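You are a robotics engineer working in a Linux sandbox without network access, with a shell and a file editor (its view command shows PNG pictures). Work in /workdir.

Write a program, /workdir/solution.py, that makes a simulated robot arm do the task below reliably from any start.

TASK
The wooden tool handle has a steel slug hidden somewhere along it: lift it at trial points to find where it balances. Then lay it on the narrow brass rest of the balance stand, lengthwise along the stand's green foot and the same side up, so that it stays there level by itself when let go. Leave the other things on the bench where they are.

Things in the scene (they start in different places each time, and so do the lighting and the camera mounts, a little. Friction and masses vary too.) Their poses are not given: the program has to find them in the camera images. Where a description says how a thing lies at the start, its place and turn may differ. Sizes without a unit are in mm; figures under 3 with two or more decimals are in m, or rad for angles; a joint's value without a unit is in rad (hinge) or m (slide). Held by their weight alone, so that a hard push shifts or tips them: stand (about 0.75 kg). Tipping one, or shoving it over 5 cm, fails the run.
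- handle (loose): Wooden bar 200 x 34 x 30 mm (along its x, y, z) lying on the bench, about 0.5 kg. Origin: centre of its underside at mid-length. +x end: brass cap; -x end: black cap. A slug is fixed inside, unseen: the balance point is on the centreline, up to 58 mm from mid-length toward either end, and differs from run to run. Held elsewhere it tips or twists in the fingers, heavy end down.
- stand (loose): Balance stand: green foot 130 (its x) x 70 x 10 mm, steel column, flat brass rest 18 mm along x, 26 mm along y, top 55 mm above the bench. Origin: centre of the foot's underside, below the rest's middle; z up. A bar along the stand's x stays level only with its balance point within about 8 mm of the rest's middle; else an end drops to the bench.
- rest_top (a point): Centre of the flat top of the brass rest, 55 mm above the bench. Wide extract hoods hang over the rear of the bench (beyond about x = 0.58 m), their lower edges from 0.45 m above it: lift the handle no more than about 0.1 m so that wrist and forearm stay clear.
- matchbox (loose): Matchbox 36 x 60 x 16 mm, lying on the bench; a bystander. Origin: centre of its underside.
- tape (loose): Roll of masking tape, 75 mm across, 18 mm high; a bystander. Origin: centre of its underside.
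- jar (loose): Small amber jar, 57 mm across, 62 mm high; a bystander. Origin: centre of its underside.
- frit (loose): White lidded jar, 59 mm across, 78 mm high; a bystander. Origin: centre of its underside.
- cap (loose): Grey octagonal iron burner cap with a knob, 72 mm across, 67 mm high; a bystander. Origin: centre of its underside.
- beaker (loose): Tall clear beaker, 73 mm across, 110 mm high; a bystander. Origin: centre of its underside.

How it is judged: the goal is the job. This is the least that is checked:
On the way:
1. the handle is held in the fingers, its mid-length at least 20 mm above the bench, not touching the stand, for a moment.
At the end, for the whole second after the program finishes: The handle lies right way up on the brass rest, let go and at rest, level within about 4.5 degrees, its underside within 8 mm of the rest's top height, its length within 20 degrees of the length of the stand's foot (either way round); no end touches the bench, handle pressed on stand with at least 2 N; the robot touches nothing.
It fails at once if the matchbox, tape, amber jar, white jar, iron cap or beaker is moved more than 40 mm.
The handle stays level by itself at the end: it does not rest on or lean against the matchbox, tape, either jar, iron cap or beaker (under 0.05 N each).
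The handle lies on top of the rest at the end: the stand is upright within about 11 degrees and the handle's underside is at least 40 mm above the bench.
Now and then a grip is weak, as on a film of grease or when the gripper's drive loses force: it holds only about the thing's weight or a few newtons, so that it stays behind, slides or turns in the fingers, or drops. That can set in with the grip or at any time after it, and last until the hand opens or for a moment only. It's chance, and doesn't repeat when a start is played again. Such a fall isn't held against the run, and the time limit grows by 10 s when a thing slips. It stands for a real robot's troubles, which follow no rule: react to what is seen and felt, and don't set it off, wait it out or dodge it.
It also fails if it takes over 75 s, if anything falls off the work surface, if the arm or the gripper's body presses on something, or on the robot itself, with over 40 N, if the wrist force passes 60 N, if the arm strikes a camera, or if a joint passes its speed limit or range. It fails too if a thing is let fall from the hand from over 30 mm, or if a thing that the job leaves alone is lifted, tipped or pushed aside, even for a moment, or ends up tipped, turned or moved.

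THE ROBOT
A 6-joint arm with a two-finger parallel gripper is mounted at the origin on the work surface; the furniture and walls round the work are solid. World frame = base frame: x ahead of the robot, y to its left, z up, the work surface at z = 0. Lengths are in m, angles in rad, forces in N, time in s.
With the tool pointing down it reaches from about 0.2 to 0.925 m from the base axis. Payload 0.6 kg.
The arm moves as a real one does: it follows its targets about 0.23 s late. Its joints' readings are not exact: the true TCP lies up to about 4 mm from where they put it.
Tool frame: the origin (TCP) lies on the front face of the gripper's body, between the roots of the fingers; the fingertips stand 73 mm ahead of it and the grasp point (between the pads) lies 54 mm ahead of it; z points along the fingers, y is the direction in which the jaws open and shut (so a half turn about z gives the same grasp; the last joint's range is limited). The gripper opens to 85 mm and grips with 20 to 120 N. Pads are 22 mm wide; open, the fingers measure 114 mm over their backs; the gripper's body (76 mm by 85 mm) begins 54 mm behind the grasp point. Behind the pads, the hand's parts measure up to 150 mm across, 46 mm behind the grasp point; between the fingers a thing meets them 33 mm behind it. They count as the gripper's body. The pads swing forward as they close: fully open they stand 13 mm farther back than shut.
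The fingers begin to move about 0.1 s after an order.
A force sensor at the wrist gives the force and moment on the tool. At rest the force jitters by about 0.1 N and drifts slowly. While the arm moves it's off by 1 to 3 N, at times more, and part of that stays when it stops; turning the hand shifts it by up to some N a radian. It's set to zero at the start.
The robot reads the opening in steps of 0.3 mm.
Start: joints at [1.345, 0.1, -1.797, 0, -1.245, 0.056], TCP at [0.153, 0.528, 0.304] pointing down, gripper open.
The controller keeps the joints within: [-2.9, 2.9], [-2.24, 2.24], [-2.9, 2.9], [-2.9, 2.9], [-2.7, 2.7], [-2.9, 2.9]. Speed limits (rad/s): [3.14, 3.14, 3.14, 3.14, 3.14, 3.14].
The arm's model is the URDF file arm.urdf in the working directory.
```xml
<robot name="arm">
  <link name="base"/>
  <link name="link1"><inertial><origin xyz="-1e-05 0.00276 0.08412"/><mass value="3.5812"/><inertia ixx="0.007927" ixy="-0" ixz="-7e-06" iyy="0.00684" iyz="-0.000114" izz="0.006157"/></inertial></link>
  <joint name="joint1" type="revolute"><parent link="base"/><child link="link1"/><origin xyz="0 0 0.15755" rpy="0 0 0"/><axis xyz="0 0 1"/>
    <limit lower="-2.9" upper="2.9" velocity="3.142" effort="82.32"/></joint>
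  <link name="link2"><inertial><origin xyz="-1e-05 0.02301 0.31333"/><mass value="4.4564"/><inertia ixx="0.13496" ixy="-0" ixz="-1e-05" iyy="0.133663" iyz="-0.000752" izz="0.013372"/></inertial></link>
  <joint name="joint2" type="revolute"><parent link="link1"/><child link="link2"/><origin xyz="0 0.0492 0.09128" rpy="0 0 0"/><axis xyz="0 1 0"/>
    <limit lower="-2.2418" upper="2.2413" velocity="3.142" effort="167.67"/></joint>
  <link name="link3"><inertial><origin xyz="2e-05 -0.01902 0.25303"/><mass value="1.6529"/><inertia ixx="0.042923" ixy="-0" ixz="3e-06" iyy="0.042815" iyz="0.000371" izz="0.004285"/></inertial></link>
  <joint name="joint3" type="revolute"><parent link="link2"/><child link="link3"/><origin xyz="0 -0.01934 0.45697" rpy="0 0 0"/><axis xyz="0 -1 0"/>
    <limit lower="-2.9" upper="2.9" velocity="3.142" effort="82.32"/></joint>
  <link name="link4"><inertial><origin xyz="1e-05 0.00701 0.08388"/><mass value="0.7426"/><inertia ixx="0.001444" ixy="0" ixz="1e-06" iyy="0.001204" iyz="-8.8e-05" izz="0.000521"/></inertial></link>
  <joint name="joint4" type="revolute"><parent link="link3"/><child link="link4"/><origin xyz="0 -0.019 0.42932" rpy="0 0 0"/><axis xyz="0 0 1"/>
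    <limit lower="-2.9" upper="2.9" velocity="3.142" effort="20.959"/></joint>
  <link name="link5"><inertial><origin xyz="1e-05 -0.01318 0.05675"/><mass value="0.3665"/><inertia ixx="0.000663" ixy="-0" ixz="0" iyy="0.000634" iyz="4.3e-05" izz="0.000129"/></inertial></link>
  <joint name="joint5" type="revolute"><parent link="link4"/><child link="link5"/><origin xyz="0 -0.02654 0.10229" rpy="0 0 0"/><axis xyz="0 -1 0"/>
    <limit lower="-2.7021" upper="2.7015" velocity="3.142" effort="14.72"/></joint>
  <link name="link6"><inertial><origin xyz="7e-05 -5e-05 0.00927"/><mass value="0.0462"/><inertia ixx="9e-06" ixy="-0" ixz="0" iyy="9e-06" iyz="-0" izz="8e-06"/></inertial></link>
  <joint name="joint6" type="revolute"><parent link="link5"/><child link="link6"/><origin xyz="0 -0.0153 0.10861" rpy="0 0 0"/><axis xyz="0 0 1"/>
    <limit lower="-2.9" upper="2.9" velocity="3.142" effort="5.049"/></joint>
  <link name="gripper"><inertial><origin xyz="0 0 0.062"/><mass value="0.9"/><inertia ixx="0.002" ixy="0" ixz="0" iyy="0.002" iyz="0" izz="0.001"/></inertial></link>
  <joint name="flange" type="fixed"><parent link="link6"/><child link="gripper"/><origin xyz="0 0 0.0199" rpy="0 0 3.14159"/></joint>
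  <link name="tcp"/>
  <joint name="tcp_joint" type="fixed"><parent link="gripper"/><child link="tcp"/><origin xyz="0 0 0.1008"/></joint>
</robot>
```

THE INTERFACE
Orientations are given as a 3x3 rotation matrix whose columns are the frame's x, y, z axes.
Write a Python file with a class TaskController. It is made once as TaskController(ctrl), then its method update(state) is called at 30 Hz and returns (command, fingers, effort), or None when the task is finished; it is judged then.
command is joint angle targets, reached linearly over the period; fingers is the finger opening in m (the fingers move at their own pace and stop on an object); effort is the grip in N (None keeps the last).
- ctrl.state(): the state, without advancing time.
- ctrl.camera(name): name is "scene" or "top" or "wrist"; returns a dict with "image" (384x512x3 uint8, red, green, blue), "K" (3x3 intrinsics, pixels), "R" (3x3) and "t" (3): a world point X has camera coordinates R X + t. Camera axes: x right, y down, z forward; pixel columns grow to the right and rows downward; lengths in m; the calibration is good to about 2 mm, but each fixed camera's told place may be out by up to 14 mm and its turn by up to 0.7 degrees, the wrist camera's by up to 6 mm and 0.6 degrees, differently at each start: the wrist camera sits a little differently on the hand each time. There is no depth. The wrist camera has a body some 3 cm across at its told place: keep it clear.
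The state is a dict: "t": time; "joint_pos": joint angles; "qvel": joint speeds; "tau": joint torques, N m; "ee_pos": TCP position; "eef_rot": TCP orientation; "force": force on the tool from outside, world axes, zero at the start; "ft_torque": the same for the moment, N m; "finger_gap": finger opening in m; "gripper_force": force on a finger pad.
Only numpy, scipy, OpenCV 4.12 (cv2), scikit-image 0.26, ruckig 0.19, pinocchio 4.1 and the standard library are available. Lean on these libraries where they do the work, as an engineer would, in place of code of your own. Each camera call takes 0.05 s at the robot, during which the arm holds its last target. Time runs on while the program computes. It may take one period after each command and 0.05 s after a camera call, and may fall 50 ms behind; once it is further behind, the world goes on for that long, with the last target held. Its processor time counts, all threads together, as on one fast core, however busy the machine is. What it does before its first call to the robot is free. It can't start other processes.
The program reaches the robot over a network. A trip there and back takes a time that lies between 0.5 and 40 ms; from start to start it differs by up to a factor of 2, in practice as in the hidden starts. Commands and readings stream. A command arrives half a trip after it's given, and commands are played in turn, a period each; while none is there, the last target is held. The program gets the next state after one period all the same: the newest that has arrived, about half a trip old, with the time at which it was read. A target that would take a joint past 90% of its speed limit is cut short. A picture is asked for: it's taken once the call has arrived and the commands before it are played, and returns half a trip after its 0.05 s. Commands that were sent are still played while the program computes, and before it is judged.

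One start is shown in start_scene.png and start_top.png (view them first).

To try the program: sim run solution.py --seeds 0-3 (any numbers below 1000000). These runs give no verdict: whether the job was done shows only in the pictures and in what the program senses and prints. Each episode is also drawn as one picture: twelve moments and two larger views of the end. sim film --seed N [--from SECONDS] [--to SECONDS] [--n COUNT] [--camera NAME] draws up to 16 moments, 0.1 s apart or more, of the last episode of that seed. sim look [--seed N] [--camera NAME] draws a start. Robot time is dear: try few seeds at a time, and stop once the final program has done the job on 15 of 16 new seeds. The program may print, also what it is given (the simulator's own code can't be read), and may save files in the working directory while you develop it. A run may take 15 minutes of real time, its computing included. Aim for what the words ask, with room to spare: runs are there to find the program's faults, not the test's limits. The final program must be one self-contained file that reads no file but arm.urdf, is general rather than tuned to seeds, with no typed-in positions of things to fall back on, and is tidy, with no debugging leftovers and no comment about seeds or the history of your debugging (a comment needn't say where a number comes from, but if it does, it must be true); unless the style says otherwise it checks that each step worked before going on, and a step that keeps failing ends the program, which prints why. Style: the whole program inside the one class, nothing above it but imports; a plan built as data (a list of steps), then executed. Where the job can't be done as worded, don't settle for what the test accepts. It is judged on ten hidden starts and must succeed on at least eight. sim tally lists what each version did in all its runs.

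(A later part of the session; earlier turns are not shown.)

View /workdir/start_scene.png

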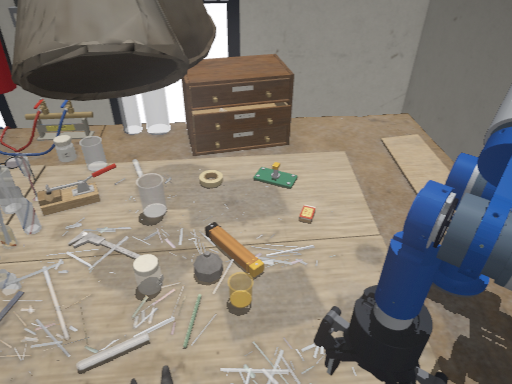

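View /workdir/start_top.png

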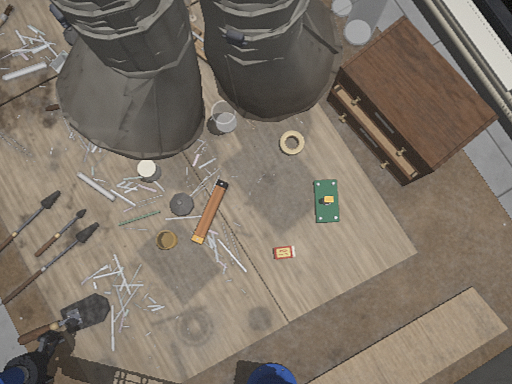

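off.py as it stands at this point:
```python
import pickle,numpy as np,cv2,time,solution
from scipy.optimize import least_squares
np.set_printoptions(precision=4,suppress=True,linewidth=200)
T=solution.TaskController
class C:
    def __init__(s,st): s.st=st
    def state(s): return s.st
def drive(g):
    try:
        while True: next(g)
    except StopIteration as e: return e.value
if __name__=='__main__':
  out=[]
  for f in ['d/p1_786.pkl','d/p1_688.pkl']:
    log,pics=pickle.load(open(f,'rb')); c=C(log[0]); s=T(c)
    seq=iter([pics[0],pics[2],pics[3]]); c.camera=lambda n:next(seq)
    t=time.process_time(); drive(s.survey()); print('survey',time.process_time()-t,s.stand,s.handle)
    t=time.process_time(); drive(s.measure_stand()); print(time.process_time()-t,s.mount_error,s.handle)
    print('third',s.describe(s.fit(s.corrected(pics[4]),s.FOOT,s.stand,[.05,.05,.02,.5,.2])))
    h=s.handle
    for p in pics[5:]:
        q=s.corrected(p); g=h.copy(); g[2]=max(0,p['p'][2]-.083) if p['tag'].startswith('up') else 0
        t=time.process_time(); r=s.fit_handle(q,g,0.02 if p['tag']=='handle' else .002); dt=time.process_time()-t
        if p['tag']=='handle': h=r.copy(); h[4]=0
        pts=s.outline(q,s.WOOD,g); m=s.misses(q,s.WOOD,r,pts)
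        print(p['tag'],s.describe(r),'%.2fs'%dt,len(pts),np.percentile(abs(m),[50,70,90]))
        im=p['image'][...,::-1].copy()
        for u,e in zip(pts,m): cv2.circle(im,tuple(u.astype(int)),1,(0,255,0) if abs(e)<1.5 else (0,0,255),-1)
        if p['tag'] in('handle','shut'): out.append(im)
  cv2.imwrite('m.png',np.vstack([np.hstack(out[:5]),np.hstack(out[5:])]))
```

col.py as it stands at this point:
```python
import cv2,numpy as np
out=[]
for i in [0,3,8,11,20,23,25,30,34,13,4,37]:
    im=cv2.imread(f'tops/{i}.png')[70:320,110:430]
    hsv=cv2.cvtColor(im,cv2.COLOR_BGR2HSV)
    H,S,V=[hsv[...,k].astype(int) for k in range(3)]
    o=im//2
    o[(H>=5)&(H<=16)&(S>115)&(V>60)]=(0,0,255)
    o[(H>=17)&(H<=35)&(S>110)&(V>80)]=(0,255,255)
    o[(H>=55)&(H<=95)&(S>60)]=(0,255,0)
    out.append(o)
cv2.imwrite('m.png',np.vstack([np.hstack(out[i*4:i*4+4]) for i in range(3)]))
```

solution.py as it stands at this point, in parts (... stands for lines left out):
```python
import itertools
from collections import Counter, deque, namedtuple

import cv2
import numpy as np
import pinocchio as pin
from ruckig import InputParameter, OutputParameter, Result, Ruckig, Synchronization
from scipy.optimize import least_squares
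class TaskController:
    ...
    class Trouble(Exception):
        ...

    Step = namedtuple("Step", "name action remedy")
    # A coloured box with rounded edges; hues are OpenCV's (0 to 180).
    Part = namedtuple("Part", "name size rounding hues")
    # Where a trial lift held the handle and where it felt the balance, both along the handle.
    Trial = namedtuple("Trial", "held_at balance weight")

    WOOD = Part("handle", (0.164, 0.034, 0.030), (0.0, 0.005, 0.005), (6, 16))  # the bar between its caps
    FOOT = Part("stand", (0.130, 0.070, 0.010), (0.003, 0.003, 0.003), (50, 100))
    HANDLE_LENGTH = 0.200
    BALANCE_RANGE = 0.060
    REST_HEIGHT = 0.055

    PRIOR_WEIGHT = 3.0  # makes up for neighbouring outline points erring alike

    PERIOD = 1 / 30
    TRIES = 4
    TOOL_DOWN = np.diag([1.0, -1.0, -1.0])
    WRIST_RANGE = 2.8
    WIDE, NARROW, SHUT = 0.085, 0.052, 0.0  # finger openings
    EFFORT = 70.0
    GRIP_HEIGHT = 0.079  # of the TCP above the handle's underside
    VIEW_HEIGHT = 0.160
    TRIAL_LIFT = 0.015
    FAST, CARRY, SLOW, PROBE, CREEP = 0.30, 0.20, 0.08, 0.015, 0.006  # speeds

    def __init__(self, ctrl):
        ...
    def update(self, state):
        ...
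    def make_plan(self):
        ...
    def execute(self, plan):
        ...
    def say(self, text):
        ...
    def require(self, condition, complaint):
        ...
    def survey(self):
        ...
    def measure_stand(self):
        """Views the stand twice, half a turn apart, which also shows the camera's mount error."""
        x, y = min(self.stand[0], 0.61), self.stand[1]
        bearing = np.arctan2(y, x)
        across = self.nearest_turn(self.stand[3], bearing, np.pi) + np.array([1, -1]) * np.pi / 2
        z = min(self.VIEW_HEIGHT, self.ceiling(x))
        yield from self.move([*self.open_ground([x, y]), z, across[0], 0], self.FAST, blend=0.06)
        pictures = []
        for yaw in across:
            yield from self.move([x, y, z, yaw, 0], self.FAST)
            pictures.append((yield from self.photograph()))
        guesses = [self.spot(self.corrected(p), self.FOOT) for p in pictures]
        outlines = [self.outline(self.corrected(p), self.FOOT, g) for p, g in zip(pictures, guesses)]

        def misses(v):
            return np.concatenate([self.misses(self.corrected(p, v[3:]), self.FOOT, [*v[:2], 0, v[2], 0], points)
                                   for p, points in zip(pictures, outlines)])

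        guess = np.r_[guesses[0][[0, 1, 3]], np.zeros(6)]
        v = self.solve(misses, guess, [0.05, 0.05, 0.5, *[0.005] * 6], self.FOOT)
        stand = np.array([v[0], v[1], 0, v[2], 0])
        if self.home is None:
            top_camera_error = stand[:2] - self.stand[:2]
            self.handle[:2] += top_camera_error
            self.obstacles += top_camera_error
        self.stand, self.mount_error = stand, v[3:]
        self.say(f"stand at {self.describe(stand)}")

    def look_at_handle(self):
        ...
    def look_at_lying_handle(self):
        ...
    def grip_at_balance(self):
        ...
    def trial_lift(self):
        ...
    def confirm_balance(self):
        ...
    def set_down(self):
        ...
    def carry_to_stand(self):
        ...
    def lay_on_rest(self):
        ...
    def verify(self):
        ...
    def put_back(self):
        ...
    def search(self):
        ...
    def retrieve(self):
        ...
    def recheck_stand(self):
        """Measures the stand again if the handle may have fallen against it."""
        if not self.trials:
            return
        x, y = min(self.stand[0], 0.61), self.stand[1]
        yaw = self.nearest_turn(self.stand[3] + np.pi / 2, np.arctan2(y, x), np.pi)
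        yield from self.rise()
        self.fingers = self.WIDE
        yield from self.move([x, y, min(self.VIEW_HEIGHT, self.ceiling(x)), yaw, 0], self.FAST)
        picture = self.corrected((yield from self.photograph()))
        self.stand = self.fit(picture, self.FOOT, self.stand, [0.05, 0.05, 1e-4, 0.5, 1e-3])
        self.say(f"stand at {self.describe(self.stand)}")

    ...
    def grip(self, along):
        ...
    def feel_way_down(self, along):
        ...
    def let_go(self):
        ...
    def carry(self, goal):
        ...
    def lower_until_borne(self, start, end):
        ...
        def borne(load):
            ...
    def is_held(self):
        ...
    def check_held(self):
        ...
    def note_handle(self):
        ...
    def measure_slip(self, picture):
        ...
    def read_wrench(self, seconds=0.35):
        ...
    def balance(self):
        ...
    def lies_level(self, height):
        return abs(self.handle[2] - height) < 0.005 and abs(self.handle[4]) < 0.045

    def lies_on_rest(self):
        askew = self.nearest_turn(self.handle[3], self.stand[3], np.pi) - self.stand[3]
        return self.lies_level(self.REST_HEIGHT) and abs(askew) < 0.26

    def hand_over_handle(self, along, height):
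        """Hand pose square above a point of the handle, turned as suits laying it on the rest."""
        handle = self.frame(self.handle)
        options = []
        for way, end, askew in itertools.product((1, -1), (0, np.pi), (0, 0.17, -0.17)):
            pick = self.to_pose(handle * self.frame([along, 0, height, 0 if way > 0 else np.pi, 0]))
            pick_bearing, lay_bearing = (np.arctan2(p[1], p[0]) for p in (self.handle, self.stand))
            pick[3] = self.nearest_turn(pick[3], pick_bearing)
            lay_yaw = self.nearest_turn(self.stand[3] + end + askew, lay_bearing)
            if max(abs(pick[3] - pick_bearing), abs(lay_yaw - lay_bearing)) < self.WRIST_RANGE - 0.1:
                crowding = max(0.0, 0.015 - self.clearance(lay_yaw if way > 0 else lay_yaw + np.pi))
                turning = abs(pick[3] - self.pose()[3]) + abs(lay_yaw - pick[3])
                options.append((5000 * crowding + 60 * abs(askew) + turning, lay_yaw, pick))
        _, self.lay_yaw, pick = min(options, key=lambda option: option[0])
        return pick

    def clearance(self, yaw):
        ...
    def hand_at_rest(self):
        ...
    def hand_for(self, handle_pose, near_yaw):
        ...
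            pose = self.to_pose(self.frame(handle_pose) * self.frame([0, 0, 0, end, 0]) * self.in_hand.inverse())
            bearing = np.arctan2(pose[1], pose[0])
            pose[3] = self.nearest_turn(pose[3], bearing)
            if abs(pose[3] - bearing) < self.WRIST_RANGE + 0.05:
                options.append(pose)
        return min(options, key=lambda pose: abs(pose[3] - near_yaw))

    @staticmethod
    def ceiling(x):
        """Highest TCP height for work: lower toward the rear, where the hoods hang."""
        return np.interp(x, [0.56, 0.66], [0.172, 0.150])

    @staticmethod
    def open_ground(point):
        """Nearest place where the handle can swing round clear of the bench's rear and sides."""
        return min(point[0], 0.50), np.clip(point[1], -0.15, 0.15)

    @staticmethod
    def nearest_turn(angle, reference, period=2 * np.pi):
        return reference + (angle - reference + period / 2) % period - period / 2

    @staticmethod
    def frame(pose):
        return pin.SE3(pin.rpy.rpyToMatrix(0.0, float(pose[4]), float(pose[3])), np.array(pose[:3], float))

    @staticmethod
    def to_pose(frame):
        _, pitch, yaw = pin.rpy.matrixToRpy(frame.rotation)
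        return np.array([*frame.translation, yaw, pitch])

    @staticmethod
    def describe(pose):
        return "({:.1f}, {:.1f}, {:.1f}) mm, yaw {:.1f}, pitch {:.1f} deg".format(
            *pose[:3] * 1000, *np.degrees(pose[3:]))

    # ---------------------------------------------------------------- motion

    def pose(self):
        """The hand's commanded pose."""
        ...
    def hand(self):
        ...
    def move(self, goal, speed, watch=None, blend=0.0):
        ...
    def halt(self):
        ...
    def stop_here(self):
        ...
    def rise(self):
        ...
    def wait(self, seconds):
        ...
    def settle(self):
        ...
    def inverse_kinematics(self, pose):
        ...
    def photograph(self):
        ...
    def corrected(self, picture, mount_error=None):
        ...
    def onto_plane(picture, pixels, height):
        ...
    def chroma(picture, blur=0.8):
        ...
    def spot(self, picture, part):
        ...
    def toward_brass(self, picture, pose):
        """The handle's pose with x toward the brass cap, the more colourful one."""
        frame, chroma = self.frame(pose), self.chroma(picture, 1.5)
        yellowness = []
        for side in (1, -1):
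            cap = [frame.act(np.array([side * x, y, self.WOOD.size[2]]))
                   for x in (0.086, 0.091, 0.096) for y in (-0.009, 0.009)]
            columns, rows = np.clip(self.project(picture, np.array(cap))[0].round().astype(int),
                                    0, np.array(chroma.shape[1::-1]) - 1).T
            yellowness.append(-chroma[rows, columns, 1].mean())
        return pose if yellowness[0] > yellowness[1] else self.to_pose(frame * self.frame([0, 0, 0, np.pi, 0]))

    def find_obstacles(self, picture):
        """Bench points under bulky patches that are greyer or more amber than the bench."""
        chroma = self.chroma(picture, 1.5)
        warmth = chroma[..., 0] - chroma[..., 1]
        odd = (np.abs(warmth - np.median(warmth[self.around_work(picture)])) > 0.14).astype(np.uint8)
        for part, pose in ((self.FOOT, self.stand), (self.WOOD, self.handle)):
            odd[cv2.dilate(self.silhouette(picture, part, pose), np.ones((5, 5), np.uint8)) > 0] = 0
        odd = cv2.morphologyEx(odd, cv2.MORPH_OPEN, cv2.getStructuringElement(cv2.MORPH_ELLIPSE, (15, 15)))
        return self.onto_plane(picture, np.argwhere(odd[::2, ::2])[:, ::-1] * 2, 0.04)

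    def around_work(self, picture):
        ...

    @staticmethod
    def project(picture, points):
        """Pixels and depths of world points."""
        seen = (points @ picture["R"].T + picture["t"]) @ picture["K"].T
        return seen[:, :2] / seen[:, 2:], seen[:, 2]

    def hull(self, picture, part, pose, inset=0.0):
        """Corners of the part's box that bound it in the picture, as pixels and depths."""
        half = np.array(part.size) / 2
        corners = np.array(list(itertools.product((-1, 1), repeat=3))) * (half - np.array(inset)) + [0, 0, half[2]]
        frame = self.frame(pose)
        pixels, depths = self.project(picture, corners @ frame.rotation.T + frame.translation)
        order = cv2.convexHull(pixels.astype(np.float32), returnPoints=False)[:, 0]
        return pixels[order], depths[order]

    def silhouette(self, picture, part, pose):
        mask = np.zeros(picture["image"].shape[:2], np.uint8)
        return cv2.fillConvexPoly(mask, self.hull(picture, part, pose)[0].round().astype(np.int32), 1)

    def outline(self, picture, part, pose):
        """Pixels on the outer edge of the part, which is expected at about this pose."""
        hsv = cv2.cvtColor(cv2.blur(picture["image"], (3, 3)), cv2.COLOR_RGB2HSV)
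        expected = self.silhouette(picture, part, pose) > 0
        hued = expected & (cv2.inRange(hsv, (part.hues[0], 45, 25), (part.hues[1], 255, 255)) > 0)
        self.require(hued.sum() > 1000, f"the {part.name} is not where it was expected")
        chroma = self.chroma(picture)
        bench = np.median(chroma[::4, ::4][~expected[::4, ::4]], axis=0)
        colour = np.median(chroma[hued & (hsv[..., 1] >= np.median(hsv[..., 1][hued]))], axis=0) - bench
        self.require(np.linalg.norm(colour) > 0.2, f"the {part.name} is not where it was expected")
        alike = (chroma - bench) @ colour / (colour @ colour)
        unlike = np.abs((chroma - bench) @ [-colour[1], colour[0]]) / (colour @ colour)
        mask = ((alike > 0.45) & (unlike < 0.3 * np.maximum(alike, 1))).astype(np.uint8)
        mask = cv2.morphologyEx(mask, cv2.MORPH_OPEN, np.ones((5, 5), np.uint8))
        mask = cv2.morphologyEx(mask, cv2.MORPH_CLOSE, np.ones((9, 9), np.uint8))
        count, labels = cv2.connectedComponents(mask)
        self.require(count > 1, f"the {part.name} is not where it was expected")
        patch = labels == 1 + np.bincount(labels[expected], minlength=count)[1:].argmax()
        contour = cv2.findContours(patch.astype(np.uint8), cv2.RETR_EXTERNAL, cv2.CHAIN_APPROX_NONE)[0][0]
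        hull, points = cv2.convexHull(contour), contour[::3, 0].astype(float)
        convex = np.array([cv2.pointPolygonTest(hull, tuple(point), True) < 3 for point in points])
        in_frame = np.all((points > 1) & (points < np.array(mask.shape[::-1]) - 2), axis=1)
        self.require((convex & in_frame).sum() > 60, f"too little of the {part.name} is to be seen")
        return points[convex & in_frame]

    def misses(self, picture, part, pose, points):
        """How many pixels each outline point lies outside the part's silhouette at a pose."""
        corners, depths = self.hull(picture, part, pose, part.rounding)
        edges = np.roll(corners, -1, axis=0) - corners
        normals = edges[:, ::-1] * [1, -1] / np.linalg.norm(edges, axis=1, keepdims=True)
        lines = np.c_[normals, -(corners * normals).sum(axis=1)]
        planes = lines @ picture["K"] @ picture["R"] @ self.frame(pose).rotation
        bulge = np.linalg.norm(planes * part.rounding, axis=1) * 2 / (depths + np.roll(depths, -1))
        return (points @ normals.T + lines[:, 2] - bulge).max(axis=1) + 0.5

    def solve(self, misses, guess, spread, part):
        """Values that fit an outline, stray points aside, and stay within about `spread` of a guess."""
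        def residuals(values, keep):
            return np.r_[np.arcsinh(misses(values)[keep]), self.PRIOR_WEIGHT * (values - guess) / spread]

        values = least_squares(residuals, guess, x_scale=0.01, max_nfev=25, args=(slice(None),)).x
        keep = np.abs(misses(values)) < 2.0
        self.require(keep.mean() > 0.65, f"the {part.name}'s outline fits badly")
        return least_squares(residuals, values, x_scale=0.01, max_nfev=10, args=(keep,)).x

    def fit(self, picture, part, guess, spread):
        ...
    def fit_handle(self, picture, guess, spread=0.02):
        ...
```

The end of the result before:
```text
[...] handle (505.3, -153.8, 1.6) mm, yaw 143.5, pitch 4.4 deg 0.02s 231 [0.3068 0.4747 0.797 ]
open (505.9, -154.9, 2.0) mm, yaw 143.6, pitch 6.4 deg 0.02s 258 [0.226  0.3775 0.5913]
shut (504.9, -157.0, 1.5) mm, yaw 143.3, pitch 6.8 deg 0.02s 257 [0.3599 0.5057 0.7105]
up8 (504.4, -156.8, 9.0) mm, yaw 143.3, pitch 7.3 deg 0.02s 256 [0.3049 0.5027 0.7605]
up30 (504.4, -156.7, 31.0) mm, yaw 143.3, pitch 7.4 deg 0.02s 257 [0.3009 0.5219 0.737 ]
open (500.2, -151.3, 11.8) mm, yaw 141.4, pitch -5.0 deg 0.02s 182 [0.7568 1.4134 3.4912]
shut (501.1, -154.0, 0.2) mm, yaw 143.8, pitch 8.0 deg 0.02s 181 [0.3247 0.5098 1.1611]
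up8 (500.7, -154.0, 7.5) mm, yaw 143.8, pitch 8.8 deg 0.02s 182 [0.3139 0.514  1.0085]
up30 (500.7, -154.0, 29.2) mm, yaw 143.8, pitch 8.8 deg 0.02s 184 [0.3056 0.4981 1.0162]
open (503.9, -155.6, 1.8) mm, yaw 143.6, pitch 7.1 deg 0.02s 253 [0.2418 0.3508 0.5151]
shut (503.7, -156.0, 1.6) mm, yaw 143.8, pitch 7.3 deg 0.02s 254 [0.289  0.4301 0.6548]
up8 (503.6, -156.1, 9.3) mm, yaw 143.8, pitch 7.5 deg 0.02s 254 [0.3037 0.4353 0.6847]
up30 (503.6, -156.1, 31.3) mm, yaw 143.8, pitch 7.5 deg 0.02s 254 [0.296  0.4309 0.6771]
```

```bash
cd /workdir; python3 - <<'E'
s=open('solution.py').read()
old=s[s.index("    def hull(self"):s.index("    def outline(self")]
new='''    @staticmethod
    @functools.cache
    def vertices(size, rounding):
        """Points on the corners of a rounded box that stands on the origin."""
        directions = np.array([d for d in itertools.product((0, 1, 2), repeat=3) if max(d) == 2])
        directions = directions / np.linalg.norm(directions, axis=1, keepdims=True)
        half = np.array(size) / 2
        corner = half - rounding + directions * rounding
        signs = np.array(list(itertools.product((-1, 1), repeat=3)))
        return np.unique((signs[:, None] * corner).reshape(-1, 3), axis=0) + [0, 0, half[2]]

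    def hull(self, picture, part, pose):
        """The polygon that bounds the part in the picture."""
        frame = self.frame(pose)
        pixels = self.project(picture, self.vertices(part.size, part.rounding) @ frame.rotation.T + frame.translation)
        return pixels[cv2.convexHull(pixels.astype(np.float32), returnPoints=False)[:, 0]]

    def silhouette(self, picture, part, pose):
        mask = np.zeros(picture["image"].shape[:2], np.uint8)
        return cv2.fillConvexPoly(mask, self.hull(picture, part, pose).round().astype(np.int32), 1)

'''
s=s.replace(old,new)
old=s[s.index("        corners, depths = self.hull"):s.index("    def solve(")]
new='''        corners = self.hull(picture, part, pose)
        edges = np.roll(corners, -1, axis=0) - corners
        normals = edges[:, ::-1] * [1, -1] / np.linalg.norm(edges, axis=1, keepdims=True)
        return (points @ normals.T - (corners * normals).sum(axis=1)).max(axis=1) + 0.5

'''
s=s.replace(old,new)
s=s.replace('''        """Pixels and depths of world points."""
''','').replace("return seen[:, :2] / seen[:, 2:], seen[:, 2]","return seen[:, :2] / seen[:, 2:]").replace("np.array(cap))[0].round()","np.array(cap)).round()")
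s=s.replace("import itertools","import functools\nimport itertools")
open('solution.py','w').write(s)
E
OMP_NUM_THREADS=1 python3 shape.py; OMP_NUM_THREADS=1 python3 off.py
```

```text
[129.9992  69.9967   4.095    4.0962 161.3838  34.1231   5.3534   5.3532]
[ 0.5832 -0.1636  3.0806  0.4837 -0.042   1.0445  0.4778 -0.0454  1.0609 -0.0032  0.0026 -0.003  -0.0053 -0.0016  0.0093] [np.float64(0.4), np.float64(0.48), np.float64(0.4), np.float64(0.48), np.float64(0.64), np.float64(0.34), np.float64(0.67), np.float64(0.43)]
[ 0.4842  0.12    0.1701  0.5062 -0.1541  2.4831  0.4992 -0.1515  2.4791  0.0024  0.0045 -0.0038 -0.0013 -0.0031 -0.0182] [np.float64(0.43), np.float64(0.39), np.float64(0.44), np.float64(0.48), np.float64(0.58), np.float64(0.47), np.float64(0.73), np.float64(0.46)]
survey 0.03213991899999996 [ 0.569  -0.1444  0.      3.1089  0.    ] [ 0.4691 -0.0249  0.      1.0311  0.    ]
[  0.0 s] stand at (583.1, -163.8, 0.0) mm, yaw 176.0, pitch 0.0 deg
0.057309450999999956 [-0.0036  0.0039 -0.0019 -0.     -0.0003  0.0002] [ 0.4832 -0.0444  0.      1.0311  0.    ]
third (583.2, -163.9, 0.0) mm, yaw 176.0, pitch 0.1 deg
handle (483.1, -42.3, -1.4) mm, yaw 59.2, pitch -0.7 deg 0.02s 238 [0.2797 0.4016 0.656 ]
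handle (482.9, -43.9, -2.2) mm, yaw 59.4, pitch -0.8 deg 0.01s 228 [0.2453 0.3545 0.5872]
open (483.4, -42.3, 1.0) mm, yaw 59.3, pitch 0.1 deg 0.01s 269 [0.2236 0.3433 0.5181]
shut (480.9, -40.8, 1.0) mm, yaw 60.6, pitch 0.1 deg 0.02s 270 [0.2688 0.3967 0.5759]
up8 (480.3, -40.7, 8.6) mm, yaw 60.5, pitch -0.2 deg 0.02s 270 [0.282  0.4153 0.619 ]
up30 (480.2, -40.7, 30.7) mm, yaw 60.5, pitch -0.2 deg 0.02s 270 [0.2876 0.4169 0.6469]
open (477.5, -45.7, 1.1) mm, yaw 60.6, pitch -0.2 deg 0.02s 195 [0.321  0.5024 0.8394]
shut (478.4, -45.9, 0.9) mm, yaw 60.2, pitch -0.3 deg 0.02s 195 [0.3522 0.5188 1.167 ]
up8 (477.9, -45.9, 7.8) mm, yaw 60.2, pitch -1.4 deg 0.02s 197 [0.3434 0.5561 1.4861]
up30 (477.9, -45.9, 29.9) mm, yaw 60.2, pitch -1.4 deg 0.02s 195 [0.3243 0.5246 1.6604]
open (479.8, -42.2, 0.9) mm, yaw 60.2, pitch -0.1 deg 0.01s 253 [0.2532 0.3628 0.5008]
shut (479.6, -42.1, 0.9) mm, yaw 60.1, pitch -0.2 deg 0.01s 254 [0.2656 0.3875 0.558 ]
up8 (479.2, -41.8, 8.5) mm, yaw 60.1, pitch -0.2 deg 0.01s 254 [0.2562 0.3662 0.5166]
up30 (479.2, -41.8, 30.4) mm, yaw 60.1, pitch -0.4 deg 0.01s 254 [0.2581 0.3826 0.5705]
survey 0.022986400000000073 [0.4876 0.1202 0.     0.1749 0.    ] [ 0.5089 -0.1543  0.      2.4863  0.    ]
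[  0.0 s] stand at (484.3, 119.9, 0.0) mm, yaw 10.8, pitch 0.0 deg
0.053080428999999985 [ 0.0017  0.0049 -0.002   0.0006 -0.0002 -0.0002] [ 0.5056 -0.1546  0.      2.4863  0.    ]
third (484.2, 119.8, -0.3) mm, yaw 10.7, pitch 0.2 deg
handle (506.0, -154.4, -0.6) mm, yaw 143.7, pitch 0.9 deg 0.01s 229 [0.3214 0.4933 0.8398]
handle (504.9, -153.7, -0.9) mm, yaw 143.3, pitch 1.9 deg 0.01s 231 [0.3148 0.4671 0.694 ]
open (505.3, -154.6, 1.9) mm, yaw 143.3, pitch 0.3 deg 0.02s 258 [0.228  0.3668 0.5817]
shut (504.4, -156.7, 1.3) mm, yaw 142.8, pitch 0.9 deg 0.02s 257 [0.286  0.4422 0.6743]
up8 (503.8, -156.5, 8.8) mm, yaw 142.8, pitch 1.2 deg 0.02s 256 [0.293 0.453 0.72 ]
up30 (503.8, -156.4, 30.9) mm, yaw 142.8, pitch 1.2 deg 0.01s 257 [0.2809 0.4553 0.698 ]
open (498.3, -152.5, 0.9) mm, yaw 142.8, pitch 1.5 deg 0.02s 182 [0.2902 0.4618 0.891 ]
shut (498.9, -152.6, -0.1) mm, yaw 143.4, pitch 2.5 deg 0.02s 181 [0.3433 0.6164 1.1878]
up8 (498.4, -152.4, 7.4) mm, yaw 143.4, pitch 3.0 deg 0.02s 182 [0.3741 0.603  1.5825]
up30 (498.4, -152.4, 29.1) mm, yaw 143.3, pitch 3.1 deg 0.02s 184 [0.3978 0.6398 1.5668]
open (503.6, -155.5, 1.7) mm, yaw 143.1, pitch 0.3 deg 0.01s 253 [0.2438 0.3508 0.5149]
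shut (503.3, -155.8, 1.6) mm, yaw 143.2, pitch 0.5 deg 0.01s 254 [0.2933 0.4277 0.6457]
up8 (503.3, -155.9, 9.2) mm, yaw 143.3, pitch 0.7 deg 0.01s 254 [0.2995 0.4363 0.6834]
up30 (503.3, -155.9, 31.2) mm, yaw 143.2, pitch 0.7 deg 0.01s 254 [0.2956 0.4365 0.6677]
```

```bash
cd /workdir; python3 - <<'E'
s=open('solution.py').read()
old=s[s.index("        frame = self.frame(pose)\n        pixels = self.project"):s.index("        return pixels[cv2.convexHull")]
new='''        frame, vertices = self.frame(pose), self.vertices(part.size, part.rounding).copy()
        if part is self.WOOD:
            # Seen from beyond an end, the cap hides all below the sight line over the wood's top edge.
            eye, end, top = frame.actInv(-picture["R"].T @ picture["t"]), part.size[0] / 2, part.size[2]
            slope = np.sign(eye[0]) * max(0.0, abs(eye[0]) - end) / (eye[2] - top)
            near = vertices[:, 0] * eye[0] > 0
            vertices[near, 0] -= slope * (top - vertices[near, 2])
        pixels = self.project(picture, vertices @ frame.rotation.T + frame.translation)
'''
s=s.replace(old,new).replace("(0.164, 0.034","(0.162, 0.034").replace("(0.003, 0.003, 0.003)","(0.004, 0.004, 0.004)")
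open('solution.py','w').write(s)
E
OMP_NUM_THREADS=1 python3 off.py | cut -c1-80; cat > tops.py <<'E'
from off import *
log,pics=pickle.load(open('d/p1_688.pkl','rb')); R=[]; ims=[]
A,B=np.array([.573,-.376]),np.array([.833,-.179])
def seg(p,a,b):
    t=np.clip((p-a)@(b-a)/((b-a)@(b-a)),0,1); return np.linalg.norm(p-a-np.multiply.outer(t,b-a),axis=-1)
for i in range(201):
    c=C(log[0]); s=T(c); p=dict(pics[0],image=cv2.imread(f'tops/{i}.png')[...,::-1].copy()); c.camera=lambda n:p
    try: drive(s.survey())
    except T.Trouble as e: print(i,e); continue
    h=s.handle; u=np.array([np.cos(h[3]),np.sin(h[3])]); e1,e2=h[:2]+.1*u,h[:2]-.1*u
    cl=[]
    for b in (.058,-.058):
        s.trials=[T.Trial(b,b,5)]; cl.append(s.clearance(s.stand[3]))
    hsv=cv2.cvtColor(p['image'],cv2.COLOR_RGB2HSV); red=((hsv[...,0]<5)|(hsv[...,0]>175))&(hsv[...,1]>120)&(hsv[...,2]>100); red[:200]=0; red[300:]=0;red[:,:200]=0; red[:,340:]=0
    mb=s.onto_plane(p,np.argwhere(red)[:,::-1],.016); l=(mb-h[:2])@np.array([u,[-u[1],u[0]]]).T; l=l[abs(l[:,0])<.075]
    lo=(s.obstacles-h[:2])@np.array([u,[-u[1],u[0]]]).T; lo=lo[abs(lo[:,0])<.075]
    R.append([i,*h[:2],*s.stand[:2],min(cl),max(cl),min(seg(e1,A,B),seg(e2,A,B)),abs(l[:,1]).min(initial=1),abs(lo[:,1]).min(initial=1),seg(s.stand[:2],e1,e2)])
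    im=p['image'][...,::-1].copy()
    for q in s.project(p,np.c_[s.obstacles,np.full(len(s.obstacles),.04)]): im[int(q[1]+.5),int(q[0]+.5)]=(255,0,255)
    cv2.circle(im,tuple(s.project(p,np.array([[*(h[:2]+.125*u),.03]]))[0].astype(int)),3,(0,0,255),-1)
    ims.append(cv2.putText(im[70:320,110:430].copy(),str(i),(5,240),0,.6,(255,0,0),2))
R=np.array(R); print('i hx hy sx sy clmin clmax drawer match obst stand'); print(np.percentile(R,[0,1,3,10,50,90,100],axis=0))
print(R[(R[:,3]>.58)&(R[:,4]>.08)][:,[0,3,4]],R[(R[:,1]>.58)&(R[:,2]>.08)][:,[0,1,2]])
idx=np.r_[np.argsort(R[:,5])[:10],np.argsort(R[:,7])[:5],np.argsort(R[:,8])[:2],np.argsort(R[:,9])[:3]]; print(R[idx])
cv2.imwrite('m.png',np.vstack([np.hstack([ims[k] for k in idx[j*5:j*5+5]]) for j in range(4)]))
E
OMP_NUM_THREADS=1 python3 tops.py
```

View /workdir/m.png

```text
survey 0.03004669700000001 [ 0.569  -0.1444  0.      3.1089  0.    ] [ 0.4695 -0
[  0.0 s] stand at (583.0, -163.7, 0.0) mm, yaw 176.0, pitch 0.0 deg
0.05738655099999995 [-0.0035  0.0036 -0.0032 -0.0015 -0.0005  0.0002] [ 0.4835 -
third (582.9, -163.9, -0.2) mm, yaw 176.0, pitch 0.2 deg
handle (483.3, -42.1, -1.0) mm, yaw 59.5, pitch 0.5 deg 0.02s 238 [0.2998 0.4494
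handle (483.5, -42.5, -1.8) mm, yaw 59.1, pitch 1.3 deg 0.01s 228 [0.2171 0.3664
open (483.6, -41.8, -0.2) mm, yaw 59.3, pitch -0.1 deg 0.01s 269 [0.2206 0.3418 
shut (481.1, -40.4, -0.3) mm, yaw 60.6, pitch -0.1 deg 0.02s 270 [0.2702 0.3896 
up8 (480.5, -40.2, 7.4) mm, yaw 60.5, pitch -0.4 deg 0.02s 270 [0.281  0.4079 0.
up30 (480.5, -40.2, 29.4) mm, yaw 60.5, pitch -0.4 deg 0.02s 270 [0.2809 0.4067 
open (480.7, -40.0, -0.1) mm, yaw 60.6, pitch -0.1 deg 0.02s 195 [0.271  0.3814 
shut (481.5, -40.4, -0.2) mm, yaw 60.2, pitch 0.2 deg 0.02s 195 [0.2997 0.4552 0
up8 (481.2, -40.0, 7.1) mm, yaw 60.2, pitch -0.7 deg 0.02s 197 [0.283  0.4174 0.
up30 (481.2, -40.1, 29.3) mm, yaw 60.2, pitch -0.5 deg 0.02s 196 [0.2878 0.4394 
open (480.6, -40.8, -0.3) mm, yaw 60.2, pitch -0.2 deg 0.02s 253 [0.2512 0.3634 
shut (480.4, -40.7, -0.3) mm, yaw 60.1, pitch -0.3 deg 0.02s 254 [0.2661 0.3869 
up8 (480.0, -40.4, 7.3) mm, yaw 60.1, pitch -0.3 deg 0.02s 254 [0.2576 0.3668 0.
up30 (480.0, -40.4, 29.3) mm, yaw 60.1, pitch -0.5 deg 0.02s 254 [0.257  0.3819 
survey 0.023123875999999988 [0.4876 0.1202 0.     0.1749 0.    ] [ 0.5087 -0.154
[  0.0 s] stand at (484.3, 119.9, 0.0) mm, yaw 10.8, pitch 0.0 deg
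0.056350962999999976 [ 0.0017  0.0045 -0.0034 -0.0008 -0.0002 -0.0002] [ 0.5054 
third (484.0, 119.7, -0.5) mm, yaw 10.7, pitch 0.1 deg
handle (506.3, -154.2, -0.1) mm, yaw 143.3, pitch -0.1 deg 0.02s 229 [0.2754 0.4
handle (506.0, -154.4, -0.8) mm, yaw 143.2, pitch 0.0 deg 0.01s 231 [0.2599 0.40
open (505.7, -154.9, 0.6) mm, yaw 143.3, pitch 0.5 deg 0.02s 258 [0.2209 0.369  
shut (504.9, -157.0, 0.2) mm, yaw 142.8, pitch 0.8 deg 0.02s 257 [0.2966 0.4481 
up8 (504.5, -157.0, 7.6) mm, yaw 142.8, pitch 1.2 deg 0.02s 256 [0.2969 0.4674 0
up30 (504.5, -156.9, 29.6) mm, yaw 142.8, pitch 1.3 deg 0.02s 257 [0.2867 0.4727
open (504.3, -157.0, 0.4) mm, yaw 142.6, pitch 0.3 deg 0.02s 182 [0.1926 0.3118 
shut (505.1, -157.1, -0.0) mm, yaw 143.2, pitch 0.8 deg 0.02s 181 [0.3252 0.5294
up8 (504.9, -157.1, 7.4) mm, yaw 143.2, pitch 1.4 deg 0.01s 182 [0.2489 0.4787 0
up30 (504.9, -157.2, 29.1) mm, yaw 143.2, pitch 1.5 deg 0.02s 184 [0.2741 0.5144
open (504.6, -156.2, 0.5) mm, yaw 143.1, pitch 0.4 deg 0.01s 253 [0.2447 0.3504 
shut (504.3, -156.6, 0.4) mm, yaw 143.2, pitch 0.6 deg 0.02s 254 [0.2928 0.4271 
up8 (504.3, -156.7, 8.0) mm, yaw 143.3, pitch 0.8 deg 0.02s 254 [0.3003 0.4357 0
up30 (504.2, -156.7, 30.0) mm, yaw 143.2, pitch 0.8 deg 0.02s 254 [0.2957 0.4361
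i hx hy sx sy clmin clmax drawer match obst stand
[[  0.       0.3722  -0.324    0.3714  -0.3034   0.       0.0476   0.0352   0.0484   0.0498   0.0739]
 [  2.       0.3995  -0.2994   0.3935  -0.293    0.0136   0.0519   0.055    0.0522   0.0563   0.0881]
 [  6.       0.4198  -0.2772   0.4103  -0.2811   0.0237   0.0593   0.0694   0.0541   0.0617   0.0987]
 [ 20.       0.4344  -0.2373   0.4284  -0.2306   0.0371   0.0692   0.0952   0.0774   0.1034   0.1292]
 [100.       0.5051  -0.0508   0.4916  -0.061    0.1035   0.1512   0.2385   1.       0.2907   0.2209]
 [180.       0.5858   0.1426   0.5975   0.1615   0.1764   0.2193   0.4034   1.       0.8692   0.3507]
 [200.       0.6463   0.2568   0.6733   0.2452   0.2615   0.2767   0.5189   1.       1.       0.4626]]
[[  2.       0.6129   0.086 ]
 [ 86.       0.631    0.1061]
 [125.       0.5839   0.1164]
 [131.       0.5975   0.1085]
 [153.       0.5891   0.1096]
 [168.       0.6214   0.0962]
 [199.       0.5979   0.1104]
 [200.       0.583    0.1208]] [[ 16.       0.6407   0.123 ]
 [ 31.       0.5831   0.0957]
 [101.       0.5923   0.174 ]
 [129.       0.6068   0.1892]]
[[ 69.       0.5051  -0.2841   0.5085   0.2014   0.       0.0601   0.0825   0.2474   0.2077   0.4626]
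 [140.       0.5562  -0.1673   0.5026   0.2155   0.       0.0634   0.1504   1.       0.1749   0.3749]
 [181.       0.4232  -0.2705   0.6231   0.0799   0.0136   0.1101   0.1438   0.1544   0.3881   0.3345]
 [168.       0.5123  -0.1322   0.6214   0.0962   0.0154   0.0715   0.1427   1.       1.       0.2531]
 [192.       0.5199  -0.1493   0.6024   0.0477   0.0187   0.1065   0.1451   0.1785   0.1789   0.1179]
 [ 66.       0.5095   0.161    0.6333  -0.195    0.0197   0.1091   0.3721   0.2027   0.2404   0.3036]
 [200.       0.5501  -0.1994   0.583    0.1208   0.0237   0.0901   0.0798   1.       0.2051   0.222 ]
 [133.       0.4969  -0.2373   0.4583  -0.0274   0.0258   0.0799   0.0953   1.       0.2028   0.1211]
 [153.       0.4352  -0.2282   0.5891   0.1096   0.0273   0.1043   0.1989   0.1426   0.2285   0.2885]
 [ 72.       0.5238   0.0723   0.5466  -0.2104   0.0287   0.1268   0.3234   1.       0.6949   0.2815]
 [ 46.       0.5586  -0.324    0.4694  -0.0605   0.2085   0.2108   0.0352   0.3818   0.1944   0.2741]
 [ 43.       0.4997  -0.2525   0.5077   0.0375   0.137    0.1454   0.0428   1.       0.5028   0.217 ]
 [189.       0.6356  -0.1877   0.4574  -0.0373   0.1881   0.2482   0.055    1.       0.1559   0.1729]
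 [176.       0.5918  -0.2098   0.4975   0.0124   0.1289   0.1562   0.0612   1.       0.177    0.2228]
 [146.       0.4727  -0.2574   0.6331  -0.0575   0.1167   0.1646   0.0653   1.       0.4573   0.2507]
 [ 51.       0.4778  -0.0105   0.4391  -0.2502   0.2007   0.2566   0.2747   0.0484   0.4215   0.2428]
 [152.       0.4937   0.0328   0.3935  -0.1784   0.172    0.1991   0.2742   0.0485   0.2961   0.1974]
 [110.       0.451    0.1339   0.4757  -0.1496   0.0779   0.0898   0.381    0.1598   0.0498   0.2177]
 [ 53.       0.4946   0.1186   0.4685  -0.2167   0.1452   0.2045   0.3973   1.       0.0539   0.2466]
 [ 92.       0.5135   0.21     0.4531  -0.1355   0.1572   0.1975   0.404    1.       0.0563   0.3047]]
```

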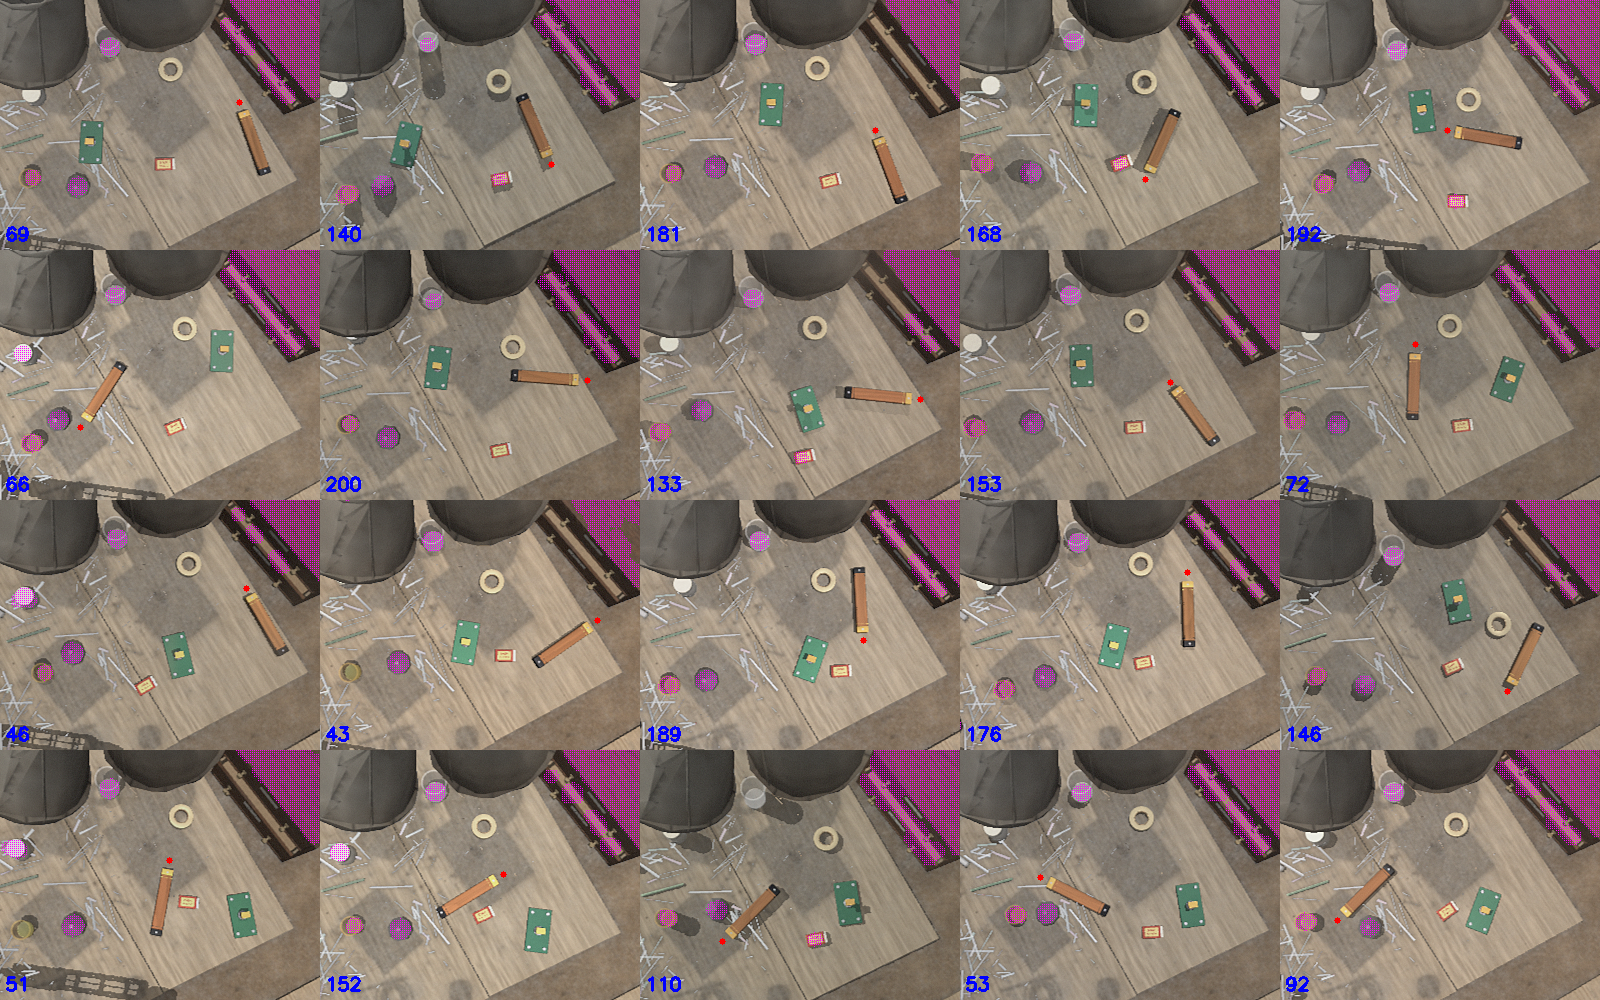

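```bash
cd /workdir; python3 - <<'E'
s=open('solution.py').read()
s=s.replace('''        odd = (np.abs(warmth - np.median(warmth[self.around_work(picture)])) > 0.14).astype(np.uint8)
''','''        warmth -= np.median(warmth[self.around_work(picture)])
        odd = cv2.morphologyEx((warmth > 0.14).astype(np.uint8), cv2.MORPH_CLOSE, np.ones((9, 9), np.uint8))
        odd[warmth < -0.13] = 1
''').replace("greyer or more amber","greyer or browner")
s=s.replace('''                crowding = max(0.0, 0.015 - self.clearance(lay_yaw if way > 0 else lay_yaw + np.pi))
''','''                camera = handle.act(np.array([self.balance() + way * self.CAMERA_REACH, 0, 0]))
                crowding = max(0.0, 0.015 - self.clearance(lay_yaw if way > 0 else lay_yaw + np.pi))
                crowding += 0.1 * max(0.0, 0.05 - np.linalg.norm(self.obstacles - camera[:2], axis=1).min(initial=1))
''').replace("    WRIST_RANGE = 2.8\n","    WRIST_RANGE = 2.8\n    CAMERA_REACH = 0.098  # of the wrist camera's body from the tool axis\n")
s=s.replace('''        x, y = min(self.stand[0], 0.61), self.stand[1]
        bearing = np.arctan2(y, x)
        across = self.nearest_turn(self.stand[3], bearing, np.pi) + np.array([1, -1]) * np.pi / 2
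        z = min(self.VIEW_HEIGHT, self.ceiling(x))
''','''        x, y, z = self.stand_viewpoint()
        across = self.nearest_turn(self.stand[3], np.arctan2(y, x), np.pi) + np.array([1, -1]) * np.pi / 2
''')
s=s.replace('''        x, y = min(self.stand[0], 0.61), self.stand[1]
''','''        x, y, z = self.stand_viewpoint()
''').replace("[x, y, min(self.VIEW_HEIGHT, self.ceiling(x)), yaw, 0]","[x, y, z, yaw, 0]")
s=s.replace('''    def hand_over_handle(self''','''    def stand_viewpoint(self):
        """A TCP position above the stand, drawn a little toward open ground."""
        shift = self.open_ground(self.stand) - self.stand[:2]
        x, y = self.stand[:2] + shift * min(0.5, 0.04 / max(np.linalg.norm(shift), 1e-6))
        return x, y, min(self.VIEW_HEIGHT, self.ceiling(x))

    def hand_over_handle(self''')
open('solution.py','w').write(s)
E
OMP_NUM_THREADS=1 python3 tops.py | head -9; sim run solution.py --seeds 0-1
```

View /workdir/m.png

```text
i hx hy sx sy clmin clmax drawer match obst stand
[[  0.       0.3722  -0.324    0.3714  -0.3034   0.       0.0476   0.0352   0.0484   0.0467   0.0739]
 [  2.       0.3995  -0.2994   0.3935  -0.293    0.       0.0519   0.055    0.0522   0.0521   0.0881]
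 [  6.       0.4198  -0.2772   0.4103  -0.2811   0.0154   0.0549   0.0694   0.0541   0.0594   0.0987]
 [ 20.       0.4344  -0.2373   0.4284  -0.2306   0.0318   0.067    0.0952   0.0774   0.095    0.1292]
 [100.       0.5051  -0.0508   0.4916  -0.061    0.0931   0.1383   0.2385   1.       0.2716   0.2209]
 [180.       0.5858   0.1426   0.5975   0.1615   0.1628   0.2108   0.4034   1.       0.7683   0.3507]
 [200.       0.6463   0.2568   0.6733   0.2452   0.26     0.2698   0.5189   1.       1.       0.4626]]
[[  2.       0.6129   0.086 ]
seed 0: ran (44.89 s)
  peaks (forces smoothed over 0.04 s; joint_speed as a share of its limit): {'wrist_N': 6.46, 'joint_speed': 0.63}
  printed:
    [  5.5 s] stand at (484.3, 119.9, 0.0) mm, yaw 10.8, pitch 0.0 deg
    [  7.5 s] handle at (506.0, -154.4, -0.4) mm, yaw 143.3, pitch 0.4 deg
    [ 11.6 s] held at +0.0 mm: 6.01 N, balance at +43.2 mm
    [ 15.5 s] handle at (505.7, -154.7, -0.6) mm, yaw 143.1, pitch 0.1 deg
    [ 19.6 s] second trial lift failed: it slid 15.0 mm and turned -0.3 deg in the fingers
    [ 22.4 s] handle at (505.4, -155.0, -0.2) mm, yaw 143.4, pitch 0.4 deg
    [ 26.5 s] held at +43.2 mm: 5.68 N, balance at +48.6 mm
    [ 26.6 s] confirm balance failed: the balance point needs another trial
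    [ 30.4 s] handle at (505.1, -155.5, -0.3) mm, yaw 143.5, pitch 0.3 deg
    [ 34.5 s] held at +47.5 mm: 5.64 N, balance at +50.3 mm
    [ 40.5 s] rest felt +0.5 mm from where it was expected
    [ 43.6 s] handle at (532.4, 128.4, 55.4) mm, yaw -169.0, pitch 0.8 deg
    [ 43.6 s] done: the handle lies level on the rest
seed 1: ran (30.78 s)
  peaks (forces smoothed over 0.04 s; joint_speed as a share of its limit): {'wrist_N': 6.31, 'joint_speed': 0.63}
  printed:
    [  6.4 s] stand at (583.1, -163.4, 0.0) mm, yaw 176.0, pitch 0.0 deg
    [  7.9 s] handle at (482.9, -42.2, -1.5) mm, yaw 59.3, pitch -0.8 deg
    [ 11.9 s] held at +0.0 mm: 5.81 N, balance at -49.2 mm
    [ 15.8 s] handle at (483.2, -41.8, -1.5) mm, yaw 59.6, pitch -0.7 deg
    [ 19.9 s] held at -49.2 mm: 5.70 N, balance at -52.5 mm
    [ 26.4 s] rest felt +1.0 mm from where it was expected
    [ 29.5 s] handle at (532.3, -160.3, 54.0) mm, yaw 176.2, pitch 0.3 deg
    [ 29.5 s] done: the handle lies level on the rest
seed 0 drawn, picture: /workdir/pics/film_5_0.png
seed 1 drawn, picture: /workdir/pics/film_5_1.png
2 run
```

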